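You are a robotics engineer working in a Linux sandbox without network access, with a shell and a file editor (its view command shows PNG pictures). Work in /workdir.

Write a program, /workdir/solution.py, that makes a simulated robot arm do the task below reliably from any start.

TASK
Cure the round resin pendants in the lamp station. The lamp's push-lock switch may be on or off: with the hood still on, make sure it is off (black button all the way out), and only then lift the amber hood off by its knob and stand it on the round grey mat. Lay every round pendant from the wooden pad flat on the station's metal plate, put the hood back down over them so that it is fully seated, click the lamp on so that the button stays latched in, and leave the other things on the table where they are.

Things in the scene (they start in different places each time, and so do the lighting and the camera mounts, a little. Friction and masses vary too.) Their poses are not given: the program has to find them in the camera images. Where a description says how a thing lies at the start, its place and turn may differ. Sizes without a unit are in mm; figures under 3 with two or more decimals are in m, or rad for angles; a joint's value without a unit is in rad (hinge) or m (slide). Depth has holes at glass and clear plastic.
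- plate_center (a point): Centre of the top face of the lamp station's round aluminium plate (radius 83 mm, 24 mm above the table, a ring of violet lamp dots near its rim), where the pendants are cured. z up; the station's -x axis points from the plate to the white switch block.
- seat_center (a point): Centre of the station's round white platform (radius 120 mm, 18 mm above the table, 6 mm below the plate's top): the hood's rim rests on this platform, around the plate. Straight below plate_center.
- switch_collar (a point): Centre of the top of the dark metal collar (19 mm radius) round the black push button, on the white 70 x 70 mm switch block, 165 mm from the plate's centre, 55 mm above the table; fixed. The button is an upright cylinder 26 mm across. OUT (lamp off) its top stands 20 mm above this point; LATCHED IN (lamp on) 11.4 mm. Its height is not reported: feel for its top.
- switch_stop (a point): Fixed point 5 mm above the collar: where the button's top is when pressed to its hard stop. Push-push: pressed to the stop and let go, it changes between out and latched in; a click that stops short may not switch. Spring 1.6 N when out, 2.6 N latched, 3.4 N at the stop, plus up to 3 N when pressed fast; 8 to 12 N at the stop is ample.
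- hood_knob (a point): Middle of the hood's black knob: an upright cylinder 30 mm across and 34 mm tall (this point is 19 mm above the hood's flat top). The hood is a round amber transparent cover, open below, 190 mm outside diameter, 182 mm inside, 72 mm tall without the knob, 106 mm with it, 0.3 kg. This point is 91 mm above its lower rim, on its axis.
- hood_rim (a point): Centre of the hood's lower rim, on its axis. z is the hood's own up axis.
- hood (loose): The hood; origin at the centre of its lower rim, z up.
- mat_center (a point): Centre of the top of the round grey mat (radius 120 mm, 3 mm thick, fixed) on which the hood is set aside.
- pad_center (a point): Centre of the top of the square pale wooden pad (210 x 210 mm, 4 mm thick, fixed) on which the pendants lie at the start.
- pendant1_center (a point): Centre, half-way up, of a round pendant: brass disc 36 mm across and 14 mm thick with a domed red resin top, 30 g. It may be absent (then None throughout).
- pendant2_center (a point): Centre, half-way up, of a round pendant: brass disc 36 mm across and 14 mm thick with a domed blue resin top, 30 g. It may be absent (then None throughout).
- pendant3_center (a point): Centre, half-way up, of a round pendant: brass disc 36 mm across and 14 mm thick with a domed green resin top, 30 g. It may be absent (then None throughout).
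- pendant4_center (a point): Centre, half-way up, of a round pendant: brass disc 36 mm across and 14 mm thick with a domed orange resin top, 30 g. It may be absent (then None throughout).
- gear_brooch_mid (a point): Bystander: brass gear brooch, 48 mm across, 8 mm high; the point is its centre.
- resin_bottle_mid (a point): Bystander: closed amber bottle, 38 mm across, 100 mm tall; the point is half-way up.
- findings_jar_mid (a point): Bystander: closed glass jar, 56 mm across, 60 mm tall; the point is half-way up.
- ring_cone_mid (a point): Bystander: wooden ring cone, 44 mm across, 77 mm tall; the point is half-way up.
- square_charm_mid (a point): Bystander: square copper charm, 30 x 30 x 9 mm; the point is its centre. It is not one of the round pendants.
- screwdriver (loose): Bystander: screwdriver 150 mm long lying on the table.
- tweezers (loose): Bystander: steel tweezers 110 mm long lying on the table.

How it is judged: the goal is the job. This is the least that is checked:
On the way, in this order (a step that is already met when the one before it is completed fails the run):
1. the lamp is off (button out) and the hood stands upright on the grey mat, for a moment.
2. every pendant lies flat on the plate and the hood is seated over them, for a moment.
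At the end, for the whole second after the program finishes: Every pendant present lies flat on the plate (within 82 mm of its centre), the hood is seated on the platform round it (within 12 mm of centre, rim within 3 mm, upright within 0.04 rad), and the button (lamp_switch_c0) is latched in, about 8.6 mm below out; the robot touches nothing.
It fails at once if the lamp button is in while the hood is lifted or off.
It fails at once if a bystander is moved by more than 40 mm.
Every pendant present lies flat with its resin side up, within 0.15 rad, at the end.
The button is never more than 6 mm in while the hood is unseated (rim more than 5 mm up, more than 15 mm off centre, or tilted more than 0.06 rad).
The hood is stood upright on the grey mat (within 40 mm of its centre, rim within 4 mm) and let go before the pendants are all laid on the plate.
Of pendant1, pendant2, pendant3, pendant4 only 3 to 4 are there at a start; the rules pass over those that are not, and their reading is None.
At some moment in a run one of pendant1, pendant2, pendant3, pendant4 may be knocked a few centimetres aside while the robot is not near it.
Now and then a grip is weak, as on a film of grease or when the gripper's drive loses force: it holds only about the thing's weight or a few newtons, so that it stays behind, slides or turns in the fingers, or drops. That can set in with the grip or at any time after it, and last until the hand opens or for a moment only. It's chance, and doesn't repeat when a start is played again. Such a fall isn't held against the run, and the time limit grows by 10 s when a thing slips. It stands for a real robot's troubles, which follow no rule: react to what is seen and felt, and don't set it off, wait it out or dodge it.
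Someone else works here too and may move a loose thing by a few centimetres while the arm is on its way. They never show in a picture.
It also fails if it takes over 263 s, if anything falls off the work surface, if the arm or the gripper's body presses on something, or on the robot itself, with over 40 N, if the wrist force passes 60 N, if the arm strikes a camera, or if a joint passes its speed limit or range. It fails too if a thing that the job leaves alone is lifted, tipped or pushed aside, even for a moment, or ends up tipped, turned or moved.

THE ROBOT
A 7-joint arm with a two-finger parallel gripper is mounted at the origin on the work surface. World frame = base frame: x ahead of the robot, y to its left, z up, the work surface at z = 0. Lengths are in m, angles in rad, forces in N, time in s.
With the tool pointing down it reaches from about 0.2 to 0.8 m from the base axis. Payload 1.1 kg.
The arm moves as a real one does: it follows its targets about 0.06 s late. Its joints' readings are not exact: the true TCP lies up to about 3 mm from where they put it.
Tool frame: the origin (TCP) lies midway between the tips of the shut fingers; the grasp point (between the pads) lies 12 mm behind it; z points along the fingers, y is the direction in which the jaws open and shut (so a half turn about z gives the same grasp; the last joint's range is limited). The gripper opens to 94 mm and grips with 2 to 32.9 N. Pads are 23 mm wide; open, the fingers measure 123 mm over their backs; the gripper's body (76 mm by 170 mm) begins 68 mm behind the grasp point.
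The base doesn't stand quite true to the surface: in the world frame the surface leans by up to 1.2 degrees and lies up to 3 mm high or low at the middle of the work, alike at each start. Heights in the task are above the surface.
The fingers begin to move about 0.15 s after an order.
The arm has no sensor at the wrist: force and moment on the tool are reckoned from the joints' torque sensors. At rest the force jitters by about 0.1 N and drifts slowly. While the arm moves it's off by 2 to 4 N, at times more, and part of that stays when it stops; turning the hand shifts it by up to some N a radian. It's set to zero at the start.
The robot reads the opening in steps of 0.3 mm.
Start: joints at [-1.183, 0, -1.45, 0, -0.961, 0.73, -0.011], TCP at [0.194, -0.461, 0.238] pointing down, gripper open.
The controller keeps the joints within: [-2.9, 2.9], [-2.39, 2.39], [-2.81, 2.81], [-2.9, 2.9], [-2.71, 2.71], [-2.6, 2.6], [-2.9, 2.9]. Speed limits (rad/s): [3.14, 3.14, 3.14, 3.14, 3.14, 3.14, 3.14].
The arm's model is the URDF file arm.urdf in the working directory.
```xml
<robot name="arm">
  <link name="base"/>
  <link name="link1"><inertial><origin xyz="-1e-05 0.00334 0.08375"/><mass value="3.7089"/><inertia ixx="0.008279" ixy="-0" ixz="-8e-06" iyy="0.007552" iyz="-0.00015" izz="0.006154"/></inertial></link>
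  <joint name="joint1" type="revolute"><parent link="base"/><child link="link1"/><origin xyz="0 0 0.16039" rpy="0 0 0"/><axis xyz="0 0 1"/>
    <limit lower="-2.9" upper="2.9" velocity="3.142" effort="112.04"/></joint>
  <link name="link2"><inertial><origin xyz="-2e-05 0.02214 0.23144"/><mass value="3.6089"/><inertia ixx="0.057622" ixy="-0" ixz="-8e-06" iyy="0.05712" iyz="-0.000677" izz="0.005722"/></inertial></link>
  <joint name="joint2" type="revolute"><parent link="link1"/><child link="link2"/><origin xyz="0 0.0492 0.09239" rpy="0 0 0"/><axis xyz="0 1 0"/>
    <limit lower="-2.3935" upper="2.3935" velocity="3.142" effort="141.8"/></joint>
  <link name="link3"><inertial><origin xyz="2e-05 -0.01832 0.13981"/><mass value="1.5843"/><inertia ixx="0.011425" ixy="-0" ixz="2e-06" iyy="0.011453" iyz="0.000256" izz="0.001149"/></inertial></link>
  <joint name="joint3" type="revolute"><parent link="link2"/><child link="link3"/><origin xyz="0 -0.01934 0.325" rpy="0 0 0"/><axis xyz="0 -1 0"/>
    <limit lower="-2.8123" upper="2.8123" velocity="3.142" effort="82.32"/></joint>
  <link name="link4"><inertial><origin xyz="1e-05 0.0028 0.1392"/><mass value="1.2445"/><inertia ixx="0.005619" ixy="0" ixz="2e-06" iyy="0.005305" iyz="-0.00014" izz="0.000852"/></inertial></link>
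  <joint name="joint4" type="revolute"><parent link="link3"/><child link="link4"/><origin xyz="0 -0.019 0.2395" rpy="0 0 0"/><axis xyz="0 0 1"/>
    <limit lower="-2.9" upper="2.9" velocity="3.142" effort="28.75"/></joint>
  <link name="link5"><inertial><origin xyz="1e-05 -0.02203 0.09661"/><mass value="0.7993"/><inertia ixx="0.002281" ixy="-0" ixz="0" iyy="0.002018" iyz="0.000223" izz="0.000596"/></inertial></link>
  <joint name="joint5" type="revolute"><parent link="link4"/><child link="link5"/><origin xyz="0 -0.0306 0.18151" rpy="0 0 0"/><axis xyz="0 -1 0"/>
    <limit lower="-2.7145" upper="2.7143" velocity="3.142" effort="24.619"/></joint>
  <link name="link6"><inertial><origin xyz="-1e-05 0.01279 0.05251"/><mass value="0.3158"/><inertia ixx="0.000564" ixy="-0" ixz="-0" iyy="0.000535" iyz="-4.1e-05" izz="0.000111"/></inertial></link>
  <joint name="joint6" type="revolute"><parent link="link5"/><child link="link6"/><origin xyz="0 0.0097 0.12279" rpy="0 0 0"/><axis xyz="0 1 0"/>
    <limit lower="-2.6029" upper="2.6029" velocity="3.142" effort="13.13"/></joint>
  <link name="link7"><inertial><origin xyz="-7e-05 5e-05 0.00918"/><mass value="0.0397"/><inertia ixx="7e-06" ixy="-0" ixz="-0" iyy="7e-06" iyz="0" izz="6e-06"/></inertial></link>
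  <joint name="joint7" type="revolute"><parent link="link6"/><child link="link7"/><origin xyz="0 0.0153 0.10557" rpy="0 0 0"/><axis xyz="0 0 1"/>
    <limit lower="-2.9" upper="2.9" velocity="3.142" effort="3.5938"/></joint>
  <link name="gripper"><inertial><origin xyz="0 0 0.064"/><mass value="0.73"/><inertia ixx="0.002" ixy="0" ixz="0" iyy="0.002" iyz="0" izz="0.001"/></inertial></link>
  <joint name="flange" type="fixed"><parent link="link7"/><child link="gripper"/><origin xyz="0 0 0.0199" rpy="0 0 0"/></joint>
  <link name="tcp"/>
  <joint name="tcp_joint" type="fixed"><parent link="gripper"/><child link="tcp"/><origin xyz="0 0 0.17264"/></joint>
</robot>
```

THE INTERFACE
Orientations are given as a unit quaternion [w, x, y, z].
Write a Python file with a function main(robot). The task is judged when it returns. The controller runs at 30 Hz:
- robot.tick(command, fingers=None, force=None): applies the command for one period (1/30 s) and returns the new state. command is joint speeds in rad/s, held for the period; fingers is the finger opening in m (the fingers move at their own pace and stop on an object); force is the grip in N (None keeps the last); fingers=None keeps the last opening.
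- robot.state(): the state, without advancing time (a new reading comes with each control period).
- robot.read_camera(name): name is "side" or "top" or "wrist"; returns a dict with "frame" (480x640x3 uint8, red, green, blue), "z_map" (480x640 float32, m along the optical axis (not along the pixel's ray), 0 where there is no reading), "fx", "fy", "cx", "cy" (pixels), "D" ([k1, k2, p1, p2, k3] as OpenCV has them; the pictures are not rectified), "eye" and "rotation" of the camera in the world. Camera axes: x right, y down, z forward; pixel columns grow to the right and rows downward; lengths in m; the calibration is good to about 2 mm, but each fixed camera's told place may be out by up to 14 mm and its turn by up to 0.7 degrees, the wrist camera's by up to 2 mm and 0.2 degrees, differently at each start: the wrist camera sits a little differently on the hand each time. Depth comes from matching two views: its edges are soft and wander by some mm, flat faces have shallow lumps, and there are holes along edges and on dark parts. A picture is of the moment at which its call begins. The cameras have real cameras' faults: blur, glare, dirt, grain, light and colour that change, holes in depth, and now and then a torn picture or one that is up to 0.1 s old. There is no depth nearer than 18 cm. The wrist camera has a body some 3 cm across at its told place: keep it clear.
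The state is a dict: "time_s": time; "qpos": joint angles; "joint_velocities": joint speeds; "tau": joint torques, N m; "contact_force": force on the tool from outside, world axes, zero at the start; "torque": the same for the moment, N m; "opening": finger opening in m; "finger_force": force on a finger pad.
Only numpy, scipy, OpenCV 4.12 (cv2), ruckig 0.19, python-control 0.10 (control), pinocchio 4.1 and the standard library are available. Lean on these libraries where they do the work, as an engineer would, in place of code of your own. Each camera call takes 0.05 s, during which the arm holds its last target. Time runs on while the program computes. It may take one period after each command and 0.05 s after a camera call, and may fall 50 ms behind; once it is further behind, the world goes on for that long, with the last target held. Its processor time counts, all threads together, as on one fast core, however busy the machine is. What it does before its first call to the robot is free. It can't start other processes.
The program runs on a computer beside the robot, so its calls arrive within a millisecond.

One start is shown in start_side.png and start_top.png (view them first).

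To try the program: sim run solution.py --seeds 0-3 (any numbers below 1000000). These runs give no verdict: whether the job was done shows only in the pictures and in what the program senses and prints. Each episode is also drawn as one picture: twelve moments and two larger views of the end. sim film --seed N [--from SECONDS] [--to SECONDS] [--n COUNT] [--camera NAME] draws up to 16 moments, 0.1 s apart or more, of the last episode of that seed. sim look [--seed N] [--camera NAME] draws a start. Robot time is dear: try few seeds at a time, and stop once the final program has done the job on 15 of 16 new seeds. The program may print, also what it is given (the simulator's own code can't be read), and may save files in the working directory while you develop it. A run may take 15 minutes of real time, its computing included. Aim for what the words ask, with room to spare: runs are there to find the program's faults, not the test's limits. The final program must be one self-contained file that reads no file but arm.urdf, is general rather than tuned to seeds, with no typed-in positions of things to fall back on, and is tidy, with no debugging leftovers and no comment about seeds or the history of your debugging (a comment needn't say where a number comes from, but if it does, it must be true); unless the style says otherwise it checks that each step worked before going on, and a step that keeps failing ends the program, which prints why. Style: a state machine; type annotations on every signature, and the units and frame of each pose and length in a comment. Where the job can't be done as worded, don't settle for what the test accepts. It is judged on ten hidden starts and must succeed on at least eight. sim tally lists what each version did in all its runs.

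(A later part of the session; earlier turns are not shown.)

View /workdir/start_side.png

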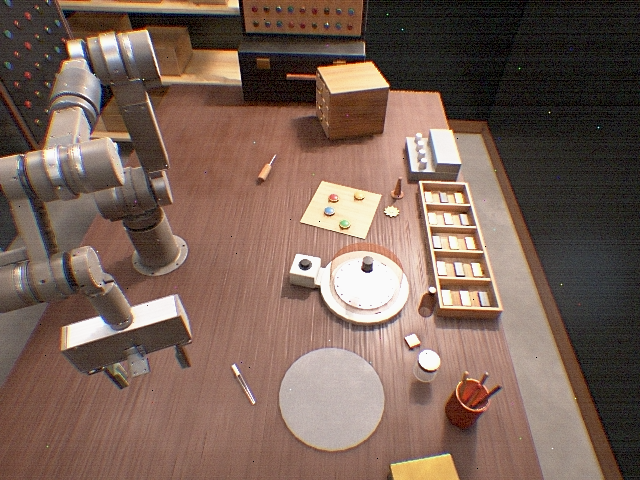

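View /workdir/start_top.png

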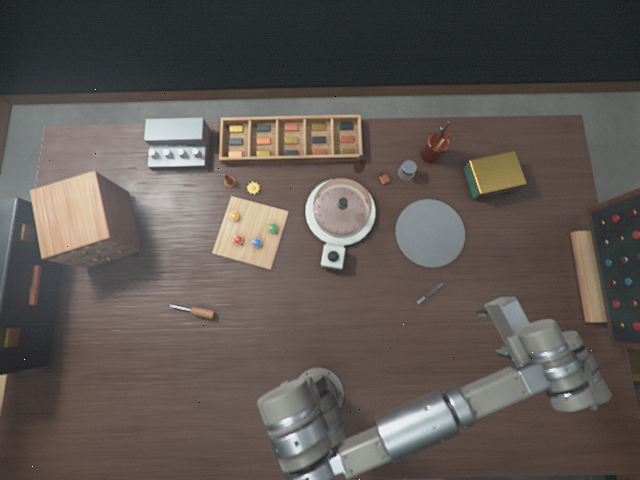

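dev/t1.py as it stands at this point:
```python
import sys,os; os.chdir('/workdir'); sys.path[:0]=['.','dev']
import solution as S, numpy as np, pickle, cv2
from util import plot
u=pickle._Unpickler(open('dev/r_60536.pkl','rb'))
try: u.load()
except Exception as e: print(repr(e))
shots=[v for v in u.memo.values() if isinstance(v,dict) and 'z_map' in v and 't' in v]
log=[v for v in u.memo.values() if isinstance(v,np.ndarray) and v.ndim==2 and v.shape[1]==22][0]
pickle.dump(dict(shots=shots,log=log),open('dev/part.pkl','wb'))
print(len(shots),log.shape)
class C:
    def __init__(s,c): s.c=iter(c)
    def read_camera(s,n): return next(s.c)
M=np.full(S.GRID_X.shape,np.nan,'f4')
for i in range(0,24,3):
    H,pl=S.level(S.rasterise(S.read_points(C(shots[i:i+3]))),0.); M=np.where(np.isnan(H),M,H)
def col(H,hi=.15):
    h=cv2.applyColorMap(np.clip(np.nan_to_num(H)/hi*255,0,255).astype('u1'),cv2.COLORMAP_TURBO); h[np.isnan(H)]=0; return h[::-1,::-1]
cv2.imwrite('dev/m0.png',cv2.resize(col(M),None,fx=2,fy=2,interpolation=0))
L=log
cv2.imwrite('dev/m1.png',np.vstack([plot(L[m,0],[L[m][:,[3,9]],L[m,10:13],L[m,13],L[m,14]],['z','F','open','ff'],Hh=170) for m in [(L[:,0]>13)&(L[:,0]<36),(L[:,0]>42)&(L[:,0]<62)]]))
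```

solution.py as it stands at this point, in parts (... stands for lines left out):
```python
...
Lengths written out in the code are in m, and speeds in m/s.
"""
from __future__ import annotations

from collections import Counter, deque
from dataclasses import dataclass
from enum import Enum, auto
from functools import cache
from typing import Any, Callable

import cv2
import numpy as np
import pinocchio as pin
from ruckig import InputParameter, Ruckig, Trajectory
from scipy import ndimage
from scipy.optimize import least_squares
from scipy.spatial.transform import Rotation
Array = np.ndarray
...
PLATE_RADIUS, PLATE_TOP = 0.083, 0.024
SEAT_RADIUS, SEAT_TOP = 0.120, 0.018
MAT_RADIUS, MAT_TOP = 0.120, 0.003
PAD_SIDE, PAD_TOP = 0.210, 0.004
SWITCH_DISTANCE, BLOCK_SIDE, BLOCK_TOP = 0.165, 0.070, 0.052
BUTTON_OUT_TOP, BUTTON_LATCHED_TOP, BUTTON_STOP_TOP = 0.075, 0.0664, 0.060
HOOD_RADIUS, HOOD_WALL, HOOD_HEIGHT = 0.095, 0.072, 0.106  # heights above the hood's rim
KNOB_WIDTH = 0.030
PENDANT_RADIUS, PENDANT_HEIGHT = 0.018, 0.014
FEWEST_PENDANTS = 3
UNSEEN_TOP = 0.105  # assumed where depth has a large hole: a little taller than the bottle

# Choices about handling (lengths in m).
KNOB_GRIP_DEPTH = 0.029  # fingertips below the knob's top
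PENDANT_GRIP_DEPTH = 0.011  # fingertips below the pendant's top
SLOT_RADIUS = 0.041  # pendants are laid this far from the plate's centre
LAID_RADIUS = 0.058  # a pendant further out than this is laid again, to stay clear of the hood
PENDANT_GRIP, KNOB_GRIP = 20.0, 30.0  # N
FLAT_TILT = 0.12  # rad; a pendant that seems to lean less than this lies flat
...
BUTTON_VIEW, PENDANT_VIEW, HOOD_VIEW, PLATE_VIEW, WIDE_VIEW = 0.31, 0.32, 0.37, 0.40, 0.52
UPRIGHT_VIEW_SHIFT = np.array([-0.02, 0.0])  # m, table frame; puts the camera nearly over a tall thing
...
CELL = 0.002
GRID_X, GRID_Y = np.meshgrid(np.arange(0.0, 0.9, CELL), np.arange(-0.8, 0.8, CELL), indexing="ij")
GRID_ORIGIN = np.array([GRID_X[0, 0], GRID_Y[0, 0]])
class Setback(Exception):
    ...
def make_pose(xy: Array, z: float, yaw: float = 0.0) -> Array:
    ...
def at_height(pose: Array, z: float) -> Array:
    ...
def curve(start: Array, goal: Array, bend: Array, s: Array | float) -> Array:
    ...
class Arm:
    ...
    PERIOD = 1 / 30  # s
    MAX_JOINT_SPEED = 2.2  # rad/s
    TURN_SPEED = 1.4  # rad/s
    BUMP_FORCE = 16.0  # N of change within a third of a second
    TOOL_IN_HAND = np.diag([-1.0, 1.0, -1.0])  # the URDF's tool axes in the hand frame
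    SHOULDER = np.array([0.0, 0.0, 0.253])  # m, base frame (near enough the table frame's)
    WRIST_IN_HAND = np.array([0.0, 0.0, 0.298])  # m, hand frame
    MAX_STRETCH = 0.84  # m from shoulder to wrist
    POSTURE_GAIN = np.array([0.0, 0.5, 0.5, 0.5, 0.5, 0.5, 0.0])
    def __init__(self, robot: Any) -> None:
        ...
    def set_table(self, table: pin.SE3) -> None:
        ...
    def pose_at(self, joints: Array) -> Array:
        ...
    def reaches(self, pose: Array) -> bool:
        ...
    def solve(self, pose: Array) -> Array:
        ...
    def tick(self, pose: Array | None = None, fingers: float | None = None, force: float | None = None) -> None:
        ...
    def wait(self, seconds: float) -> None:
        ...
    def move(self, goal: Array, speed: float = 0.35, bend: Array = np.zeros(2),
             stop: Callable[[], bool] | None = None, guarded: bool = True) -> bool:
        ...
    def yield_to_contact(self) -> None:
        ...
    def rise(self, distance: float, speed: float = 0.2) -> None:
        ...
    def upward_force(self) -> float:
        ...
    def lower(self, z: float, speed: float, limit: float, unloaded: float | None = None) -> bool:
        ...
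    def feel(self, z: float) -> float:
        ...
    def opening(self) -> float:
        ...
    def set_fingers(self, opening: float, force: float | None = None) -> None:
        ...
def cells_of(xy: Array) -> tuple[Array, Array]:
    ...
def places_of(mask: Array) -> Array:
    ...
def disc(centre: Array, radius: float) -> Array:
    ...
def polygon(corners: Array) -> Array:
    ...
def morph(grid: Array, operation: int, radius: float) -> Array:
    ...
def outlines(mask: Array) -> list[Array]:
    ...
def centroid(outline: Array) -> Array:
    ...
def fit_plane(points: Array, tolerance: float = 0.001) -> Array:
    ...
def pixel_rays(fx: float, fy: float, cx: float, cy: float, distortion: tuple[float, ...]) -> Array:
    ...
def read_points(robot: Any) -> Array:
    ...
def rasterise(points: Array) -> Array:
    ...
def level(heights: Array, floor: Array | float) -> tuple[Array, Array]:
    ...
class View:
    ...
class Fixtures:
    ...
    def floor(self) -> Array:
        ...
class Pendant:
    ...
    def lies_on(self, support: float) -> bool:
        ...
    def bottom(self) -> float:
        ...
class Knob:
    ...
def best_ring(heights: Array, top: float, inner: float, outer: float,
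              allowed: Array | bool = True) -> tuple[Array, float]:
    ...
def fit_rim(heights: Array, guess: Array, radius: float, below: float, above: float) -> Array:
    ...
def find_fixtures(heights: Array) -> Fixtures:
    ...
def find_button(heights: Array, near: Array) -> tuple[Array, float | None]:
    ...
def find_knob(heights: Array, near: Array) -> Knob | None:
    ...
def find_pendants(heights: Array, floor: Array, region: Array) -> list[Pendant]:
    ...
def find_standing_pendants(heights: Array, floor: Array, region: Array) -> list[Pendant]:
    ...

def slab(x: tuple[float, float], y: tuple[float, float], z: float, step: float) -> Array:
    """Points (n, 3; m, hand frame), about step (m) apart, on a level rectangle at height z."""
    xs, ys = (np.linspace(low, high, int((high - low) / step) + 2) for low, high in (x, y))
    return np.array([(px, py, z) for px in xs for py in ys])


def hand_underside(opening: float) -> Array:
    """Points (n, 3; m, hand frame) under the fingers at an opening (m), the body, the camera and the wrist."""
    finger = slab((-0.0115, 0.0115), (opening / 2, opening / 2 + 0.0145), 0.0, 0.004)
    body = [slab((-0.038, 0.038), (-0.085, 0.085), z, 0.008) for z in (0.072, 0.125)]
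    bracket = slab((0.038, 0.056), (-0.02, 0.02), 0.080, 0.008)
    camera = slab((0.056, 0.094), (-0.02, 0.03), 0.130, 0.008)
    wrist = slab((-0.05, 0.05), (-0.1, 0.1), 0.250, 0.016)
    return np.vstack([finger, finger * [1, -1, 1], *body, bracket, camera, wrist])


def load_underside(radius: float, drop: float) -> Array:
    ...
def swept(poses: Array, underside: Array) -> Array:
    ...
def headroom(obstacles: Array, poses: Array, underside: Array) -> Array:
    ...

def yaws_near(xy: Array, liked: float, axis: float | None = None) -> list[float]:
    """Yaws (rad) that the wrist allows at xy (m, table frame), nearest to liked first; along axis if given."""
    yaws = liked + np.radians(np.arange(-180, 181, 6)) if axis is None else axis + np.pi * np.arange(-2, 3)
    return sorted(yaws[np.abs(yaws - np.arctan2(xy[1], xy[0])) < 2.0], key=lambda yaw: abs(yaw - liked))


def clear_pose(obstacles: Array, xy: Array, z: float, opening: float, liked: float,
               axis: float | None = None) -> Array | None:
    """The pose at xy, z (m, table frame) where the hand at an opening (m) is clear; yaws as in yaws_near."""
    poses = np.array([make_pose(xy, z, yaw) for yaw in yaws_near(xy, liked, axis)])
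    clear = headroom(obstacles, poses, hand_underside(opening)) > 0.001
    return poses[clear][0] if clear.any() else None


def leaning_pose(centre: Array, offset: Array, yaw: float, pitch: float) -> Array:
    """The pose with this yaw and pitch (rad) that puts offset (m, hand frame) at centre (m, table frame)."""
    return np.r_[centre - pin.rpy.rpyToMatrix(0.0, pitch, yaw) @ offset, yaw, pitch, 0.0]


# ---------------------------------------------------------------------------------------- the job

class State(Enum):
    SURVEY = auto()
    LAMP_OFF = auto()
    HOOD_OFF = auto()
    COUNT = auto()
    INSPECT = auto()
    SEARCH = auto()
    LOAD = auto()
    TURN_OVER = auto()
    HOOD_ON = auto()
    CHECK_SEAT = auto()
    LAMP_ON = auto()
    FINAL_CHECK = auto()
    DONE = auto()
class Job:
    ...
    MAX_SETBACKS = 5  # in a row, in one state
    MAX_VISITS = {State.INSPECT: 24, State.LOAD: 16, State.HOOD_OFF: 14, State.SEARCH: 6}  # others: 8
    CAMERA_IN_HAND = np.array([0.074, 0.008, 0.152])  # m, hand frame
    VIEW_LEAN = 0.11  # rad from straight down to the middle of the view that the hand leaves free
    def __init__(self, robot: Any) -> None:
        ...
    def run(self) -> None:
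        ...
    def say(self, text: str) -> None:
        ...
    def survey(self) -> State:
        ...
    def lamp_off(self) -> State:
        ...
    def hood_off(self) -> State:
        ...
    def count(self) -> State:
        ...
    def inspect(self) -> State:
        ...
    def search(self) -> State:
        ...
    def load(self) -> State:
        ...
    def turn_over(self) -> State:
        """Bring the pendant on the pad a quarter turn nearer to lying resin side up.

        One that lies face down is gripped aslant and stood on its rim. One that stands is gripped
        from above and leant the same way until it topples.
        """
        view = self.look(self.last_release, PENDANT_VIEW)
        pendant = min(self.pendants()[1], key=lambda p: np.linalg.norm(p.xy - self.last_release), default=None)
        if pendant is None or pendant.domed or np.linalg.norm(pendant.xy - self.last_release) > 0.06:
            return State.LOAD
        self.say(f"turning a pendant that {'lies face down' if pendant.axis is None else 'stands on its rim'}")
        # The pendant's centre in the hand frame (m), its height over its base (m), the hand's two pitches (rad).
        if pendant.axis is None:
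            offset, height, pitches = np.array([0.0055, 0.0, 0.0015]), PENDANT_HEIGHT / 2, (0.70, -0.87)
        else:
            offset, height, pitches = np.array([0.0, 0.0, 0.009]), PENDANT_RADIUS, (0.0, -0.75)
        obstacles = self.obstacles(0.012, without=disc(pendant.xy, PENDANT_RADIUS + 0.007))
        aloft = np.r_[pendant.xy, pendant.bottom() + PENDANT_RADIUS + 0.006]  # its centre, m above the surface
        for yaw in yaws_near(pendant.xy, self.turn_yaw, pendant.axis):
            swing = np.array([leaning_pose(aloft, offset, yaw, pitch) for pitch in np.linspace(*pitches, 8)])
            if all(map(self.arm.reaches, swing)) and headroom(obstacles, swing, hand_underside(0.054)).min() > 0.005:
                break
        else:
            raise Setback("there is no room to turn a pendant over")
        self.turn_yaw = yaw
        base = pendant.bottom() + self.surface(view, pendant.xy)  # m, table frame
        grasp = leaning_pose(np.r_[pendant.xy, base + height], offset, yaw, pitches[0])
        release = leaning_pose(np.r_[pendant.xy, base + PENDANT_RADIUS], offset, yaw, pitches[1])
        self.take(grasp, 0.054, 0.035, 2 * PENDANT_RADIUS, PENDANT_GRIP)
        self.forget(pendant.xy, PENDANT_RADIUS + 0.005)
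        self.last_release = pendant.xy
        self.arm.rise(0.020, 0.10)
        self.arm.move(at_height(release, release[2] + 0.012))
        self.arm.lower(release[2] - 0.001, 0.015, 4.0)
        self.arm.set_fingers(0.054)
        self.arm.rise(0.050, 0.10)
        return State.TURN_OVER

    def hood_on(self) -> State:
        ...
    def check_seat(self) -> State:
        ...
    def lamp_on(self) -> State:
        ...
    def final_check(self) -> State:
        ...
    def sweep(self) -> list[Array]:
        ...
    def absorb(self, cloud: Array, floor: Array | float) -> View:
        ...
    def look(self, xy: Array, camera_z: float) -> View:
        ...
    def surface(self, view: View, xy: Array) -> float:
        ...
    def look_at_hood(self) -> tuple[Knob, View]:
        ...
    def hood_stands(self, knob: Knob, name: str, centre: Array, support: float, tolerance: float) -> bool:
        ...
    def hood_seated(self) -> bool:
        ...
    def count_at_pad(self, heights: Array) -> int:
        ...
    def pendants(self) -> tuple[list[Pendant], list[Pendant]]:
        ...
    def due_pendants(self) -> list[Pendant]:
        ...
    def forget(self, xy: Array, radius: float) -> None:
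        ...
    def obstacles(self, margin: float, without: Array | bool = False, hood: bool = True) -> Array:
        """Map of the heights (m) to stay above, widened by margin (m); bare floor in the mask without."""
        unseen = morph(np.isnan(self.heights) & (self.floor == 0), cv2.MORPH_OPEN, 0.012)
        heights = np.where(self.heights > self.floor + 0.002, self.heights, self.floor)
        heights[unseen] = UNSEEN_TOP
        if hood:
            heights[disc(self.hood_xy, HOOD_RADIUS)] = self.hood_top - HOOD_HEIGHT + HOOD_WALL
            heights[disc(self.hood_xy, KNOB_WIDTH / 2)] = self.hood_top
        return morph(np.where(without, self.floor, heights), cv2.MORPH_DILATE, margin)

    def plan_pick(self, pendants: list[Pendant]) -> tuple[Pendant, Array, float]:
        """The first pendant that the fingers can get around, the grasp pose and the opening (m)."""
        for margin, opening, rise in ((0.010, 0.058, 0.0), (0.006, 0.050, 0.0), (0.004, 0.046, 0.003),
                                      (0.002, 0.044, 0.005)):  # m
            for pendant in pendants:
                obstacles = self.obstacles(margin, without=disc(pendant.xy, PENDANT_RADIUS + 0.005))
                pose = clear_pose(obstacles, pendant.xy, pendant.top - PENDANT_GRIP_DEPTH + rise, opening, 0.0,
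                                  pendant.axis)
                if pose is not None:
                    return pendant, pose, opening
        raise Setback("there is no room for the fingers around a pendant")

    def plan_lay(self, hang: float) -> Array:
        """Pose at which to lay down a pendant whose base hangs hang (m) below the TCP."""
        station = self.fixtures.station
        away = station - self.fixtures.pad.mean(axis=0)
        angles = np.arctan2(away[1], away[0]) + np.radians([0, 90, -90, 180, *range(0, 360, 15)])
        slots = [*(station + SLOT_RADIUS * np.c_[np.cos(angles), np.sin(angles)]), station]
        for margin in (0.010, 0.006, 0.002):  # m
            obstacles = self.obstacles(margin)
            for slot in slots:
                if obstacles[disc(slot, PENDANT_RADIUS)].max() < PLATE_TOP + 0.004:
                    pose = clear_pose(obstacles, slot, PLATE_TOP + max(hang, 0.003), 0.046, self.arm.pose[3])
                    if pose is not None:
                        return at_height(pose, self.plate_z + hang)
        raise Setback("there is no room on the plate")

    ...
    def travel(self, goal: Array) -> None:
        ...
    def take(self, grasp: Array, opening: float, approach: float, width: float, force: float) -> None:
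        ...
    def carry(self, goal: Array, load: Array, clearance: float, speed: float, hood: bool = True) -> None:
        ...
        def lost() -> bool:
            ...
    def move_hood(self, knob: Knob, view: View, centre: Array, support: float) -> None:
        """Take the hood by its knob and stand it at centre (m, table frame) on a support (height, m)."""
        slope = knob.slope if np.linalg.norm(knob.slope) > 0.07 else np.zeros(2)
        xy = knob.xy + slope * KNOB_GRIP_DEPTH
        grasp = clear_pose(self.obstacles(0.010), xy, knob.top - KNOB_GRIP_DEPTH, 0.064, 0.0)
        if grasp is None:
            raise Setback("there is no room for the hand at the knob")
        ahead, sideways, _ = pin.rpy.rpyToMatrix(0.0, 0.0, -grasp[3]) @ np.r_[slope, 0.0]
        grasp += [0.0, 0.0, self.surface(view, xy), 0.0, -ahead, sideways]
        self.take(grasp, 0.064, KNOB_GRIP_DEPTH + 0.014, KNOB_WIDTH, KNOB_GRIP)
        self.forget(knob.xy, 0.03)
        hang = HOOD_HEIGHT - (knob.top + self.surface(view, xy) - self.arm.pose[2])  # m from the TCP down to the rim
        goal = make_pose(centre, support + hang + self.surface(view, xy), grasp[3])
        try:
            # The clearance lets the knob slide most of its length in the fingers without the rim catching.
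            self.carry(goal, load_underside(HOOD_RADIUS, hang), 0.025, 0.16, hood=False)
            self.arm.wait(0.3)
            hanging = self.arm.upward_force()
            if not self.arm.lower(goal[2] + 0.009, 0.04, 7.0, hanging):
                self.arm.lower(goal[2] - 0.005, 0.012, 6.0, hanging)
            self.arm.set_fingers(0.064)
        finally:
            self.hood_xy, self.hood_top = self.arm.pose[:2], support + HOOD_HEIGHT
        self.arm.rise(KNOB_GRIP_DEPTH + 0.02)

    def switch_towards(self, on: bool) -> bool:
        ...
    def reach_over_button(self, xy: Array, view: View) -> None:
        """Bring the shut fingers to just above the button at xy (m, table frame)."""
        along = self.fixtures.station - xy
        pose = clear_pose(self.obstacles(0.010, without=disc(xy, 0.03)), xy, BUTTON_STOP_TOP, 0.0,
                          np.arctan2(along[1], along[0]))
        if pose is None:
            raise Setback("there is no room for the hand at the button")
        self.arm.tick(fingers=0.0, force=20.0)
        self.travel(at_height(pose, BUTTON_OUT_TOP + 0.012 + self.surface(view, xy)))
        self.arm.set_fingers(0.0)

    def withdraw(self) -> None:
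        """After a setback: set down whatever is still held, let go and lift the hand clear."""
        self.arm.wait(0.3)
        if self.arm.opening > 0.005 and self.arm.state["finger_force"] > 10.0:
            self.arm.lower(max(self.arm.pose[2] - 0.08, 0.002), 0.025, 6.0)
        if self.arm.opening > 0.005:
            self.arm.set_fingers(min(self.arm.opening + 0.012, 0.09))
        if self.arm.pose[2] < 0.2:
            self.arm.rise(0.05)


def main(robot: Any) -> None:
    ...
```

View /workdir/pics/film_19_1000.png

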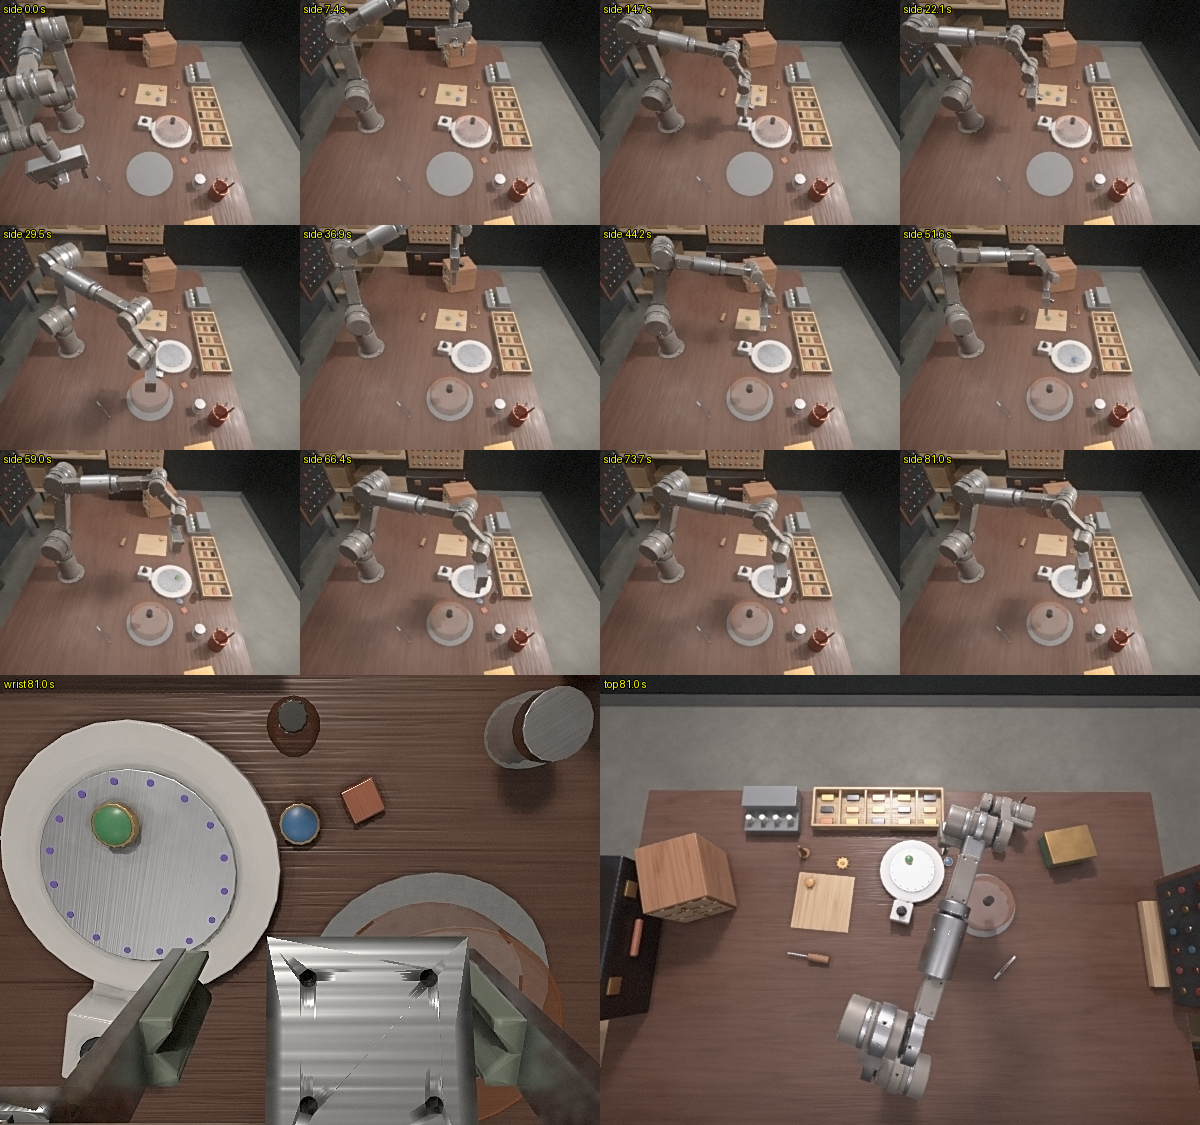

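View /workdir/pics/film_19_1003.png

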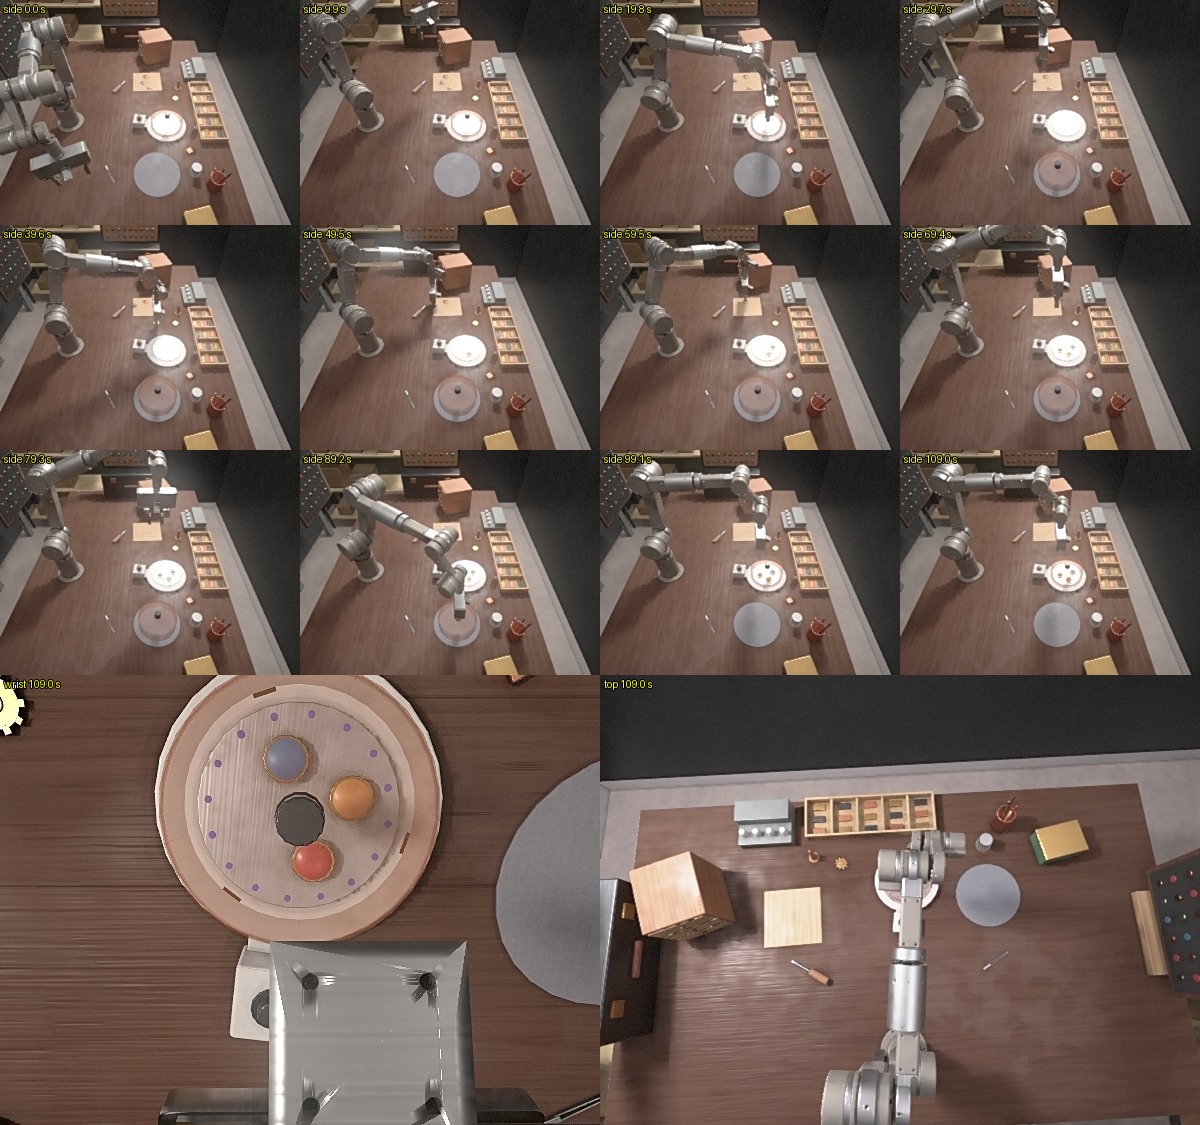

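```bash
cd /workdir; cp solution.py dev/v1.py; python3 - <<'E'
s=open('solution.py').read()
def rep(a,b):
    global s
    assert s.count(a)==1,(s.count(a),a); s=s.replace(a,b)
rep('''def hand_underside(opening: float) -> Array:
    """Points (n, 3; m, hand frame) under the fingers at an opening (m), the body, the camera and the wrist."""
    finger = slab((-0.0115, 0.0115), (opening / 2, opening / 2 + 0.0145), 0.0, 0.004)
''','''@lru_cache(maxsize=64)
def hand_underside(opening: float, stroke: float = 0.0) -> Array:
    """Points (n, 3; m, hand frame) under the fingers, the body, the camera and the wrist.

    The fingers cover the ground from an opening (m) to where they are after closing by stroke (m).
    """
    finger = slab((-0.0115, 0.0115), ((opening - stroke) / 2, opening / 2 + 0.0145), 0.0, 0.004)
''')
rep('from functools import cache','from functools import lru_cache')
rep('@cache\n','@lru_cache(maxsize=1)\n')
rep('''def clear_pose(obstacles: Array, xy: Array, z: float, opening: float, liked: float,
               axis: float | None = None) -> Array | None:
    """The pose at xy, z (m, table frame) where the hand at an opening (m) is clear; yaws as in yaws_near."""
    poses = np.array([make_pose(xy, z, yaw) for yaw in yaws_near(xy, liked, axis)])
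    clear = headroom(obstacles, poses, hand_underside(opening)) > 0.001
    return poses[clear][0] if clear.any() else None


''','')
rep('''def leaning_pose(''','''def pose_around(''')
s=s.replace('leaning_pose(','pose_around(')
rep('''# ---------------------------------------------------------------------------------------- the job''','''def clear_pose(obstacles: Array, xy: Array, z: float, underside: Array, liked: float,
               axis: float | None = None, shift: tuple[float, float] = (0.0, 0.0)) -> Array | None:
    """An upright pose at which the underside (m, hand frame) is clear, if any; yaws as in yaws_near.

    The TCP is at height z (m), and xy (m, table frame) lies at shift (x, y; m, hand frame).
    """
    poses = np.array([pose_around(np.r_[xy, z], np.r_[shift, 0.0], yaw, 0.0) for yaw in yaws_near(xy, liked, axis)])
    clear = headroom(obstacles, poses, underside) > 0.001
    return poses[clear][0] if clear.any() else None


# ---------------------------------------------------------------------------------------- the job''')
a=s.index('    def plan_pick'); b=s.index('    def plan_lay')
s=s[:a]+'''    def plan_pick(self, pendants: list[Pendant]) -> tuple[Pendant, Array, float]:
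        """A pendant that the hand can get around (the first if it can), the grasp pose and the opening (m).

        Where it is tight the hand stands off centre, opened wider, and the closing jaws draw the pendant in.
        """
        shifts = [(x, y) for y in (0.0, 0.011, -0.011, 0.022, -0.022) for x in (0.0, 0.006, -0.006)]  # m, hand frame
        # Margin to obstacles, play between the fingers and the pendant, and how much higher to grip (m).
        for margin, play, rise in ((0.010, 0.022, 0.0), (0.006, 0.014, 0.0), (0.004, 0.010, 0.003),
                                   (0.002, 0.008, 0.005)):
            for pendant in pendants:
                obstacles = self.obstacles(margin, without=disc(pendant.xy, PENDANT_RADIUS + 0.005))
                z = pendant.top - PENDANT_GRIP_DEPTH + rise  # m
                for shift in shifts if margin < 0.010 and pendant.axis is None else shifts[:1]:
                    opening = min(2 * PENDANT_RADIUS + play + 2 * abs(shift[1]), MAX_OPENING)  # m
                    underside = hand_underside(opening, opening - 2 * PENDANT_RADIUS)
                    pose = clear_pose(obstacles, pendant.xy, z, underside, 0.0, pendant.axis, shift)
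                    if pose is not None:
                        return pendant, pose, opening
        raise Setback("there is no room for the hand around a pendant")

'''+s[b:]
rep('PLATE_TOP + max(hang, 0.003), 0.046, self.arm.pose[3])','PLATE_TOP + max(hang, 0.003), hand_underside(0.046),\n                                      self.arm.pose[3])')
rep('knob.top - KNOB_GRIP_DEPTH, 0.064, 0.0)','knob.top - KNOB_GRIP_DEPTH, hand_underside(0.064), 0.0)')
rep('''xy, BUTTON_STOP_TOP, 0.0,
''','''xy, BUTTON_STOP_TOP, hand_underside(0.0),
''')
rep('FEWEST_PENDANTS = 3\n','FEWEST_PENDANTS = 3\nMAX_OPENING = 0.093\n')
rep('self.arm.opening + 0.012, 0.09))','self.arm.opening + 0.012, MAX_OPENING))')
rep('''        unseen = morph(np.isnan(self.heights) & (self.floor == 0), cv2.MORPH_OPEN, 0.012)
        heights = np.where(self.heights > self.floor + 0.002, self.heights, self.floor)
        heights[unseen] = UNSEEN_TOP
''','''        unseen = np.isnan(self.heights) & (self.floor == 0)
        heights = np.where(self.heights > self.floor + 0.002, self.heights, self.floor)
        heights[unseen] = morph(heights, cv2.MORPH_DILATE, 0.010)[unseen]  # glass around a cap or lid
        heights[morph(unseen, cv2.MORPH_OPEN, 0.012)] = UNSEEN_TOP
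''')
open('solution.py','w').write(s)
E
pyflakes solution.py; cat > dev/mc.py <<'E'
exec(open('/workdir/dev/rp.py').read())
import v1
rng=np.random.default_rng(0); ims=[]
for n in (12899,12732,12741,12755,12840,13053):
    o=load(n); F=o['F']; res={}
    pts=[(F.station+r*np.array([np.cos(a),np.sin(a)])) for r in (.102,.14,.16) for a in np.arange(0,6.28,.16)]
    c=F.pad.mean(0); pts+=[c+(F.pad[k]+(F.pad[(k+1)%4]-F.pad[k])*t-c)*1.2 for k in range(4) for t in np.arange(0,1,.17)]
    im=cv2.resize(col(o['heights']),None,fx=2,fy=2)
    for M in (v1,S):
        J=M.Job.__new__(M.Job); J.heights=o['heights']; J.floor=o['floor']; J.hood_xy=F.mat; J.hood_top=.109; ok=tot=0
        base=J.obstacles(.002)
        for p in pts:
            fl=o['floor'][S.cells_of(p)]
            if base[S.disc(p,.015)].max()>fl+.0065: continue
            tot+=1
            try: J.plan_pick([M.Pendant(p,fl+.014,0,True)]); ok+=1; good=True
            except M.Setback: good=False
            i,j=S.cells_of(p); q=(int(799-j)*2,int(449-i)*2)
            if M is S: cv2.circle(im,q,5,(0,255,0) if good else (0,0,255),-1)
            elif not good: cv2.circle(im,q,8,(255,255,255),1)
        res[M.__name__]=(ok,tot)
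    print(n,res); ims.append(im[80:680,300:1260])
cv2.imwrite('dev/m0.png',np.vstack([np.hstack(ims[k:k+2]) for k in (0,2,4)]))
E
OPENBLAS_NUM_THREADS=1 python3 dev/mc.py
```

View /workdir/dev/m0.png

```text
12899 {'v1': (128, 129), 'solution': (129, 129)}
12732 {'v1': (116, 128), 'solution': (112, 121)}
12741 {'v1': (129, 131), 'solution': (130, 130)}
12755 {'v1': (114, 125), 'solution': (116, 120)}
12840 {'v1': (129, 131), 'solution': (128, 130)}
13053 {'v1': (127, 132), 'solution': (126, 132)}
```

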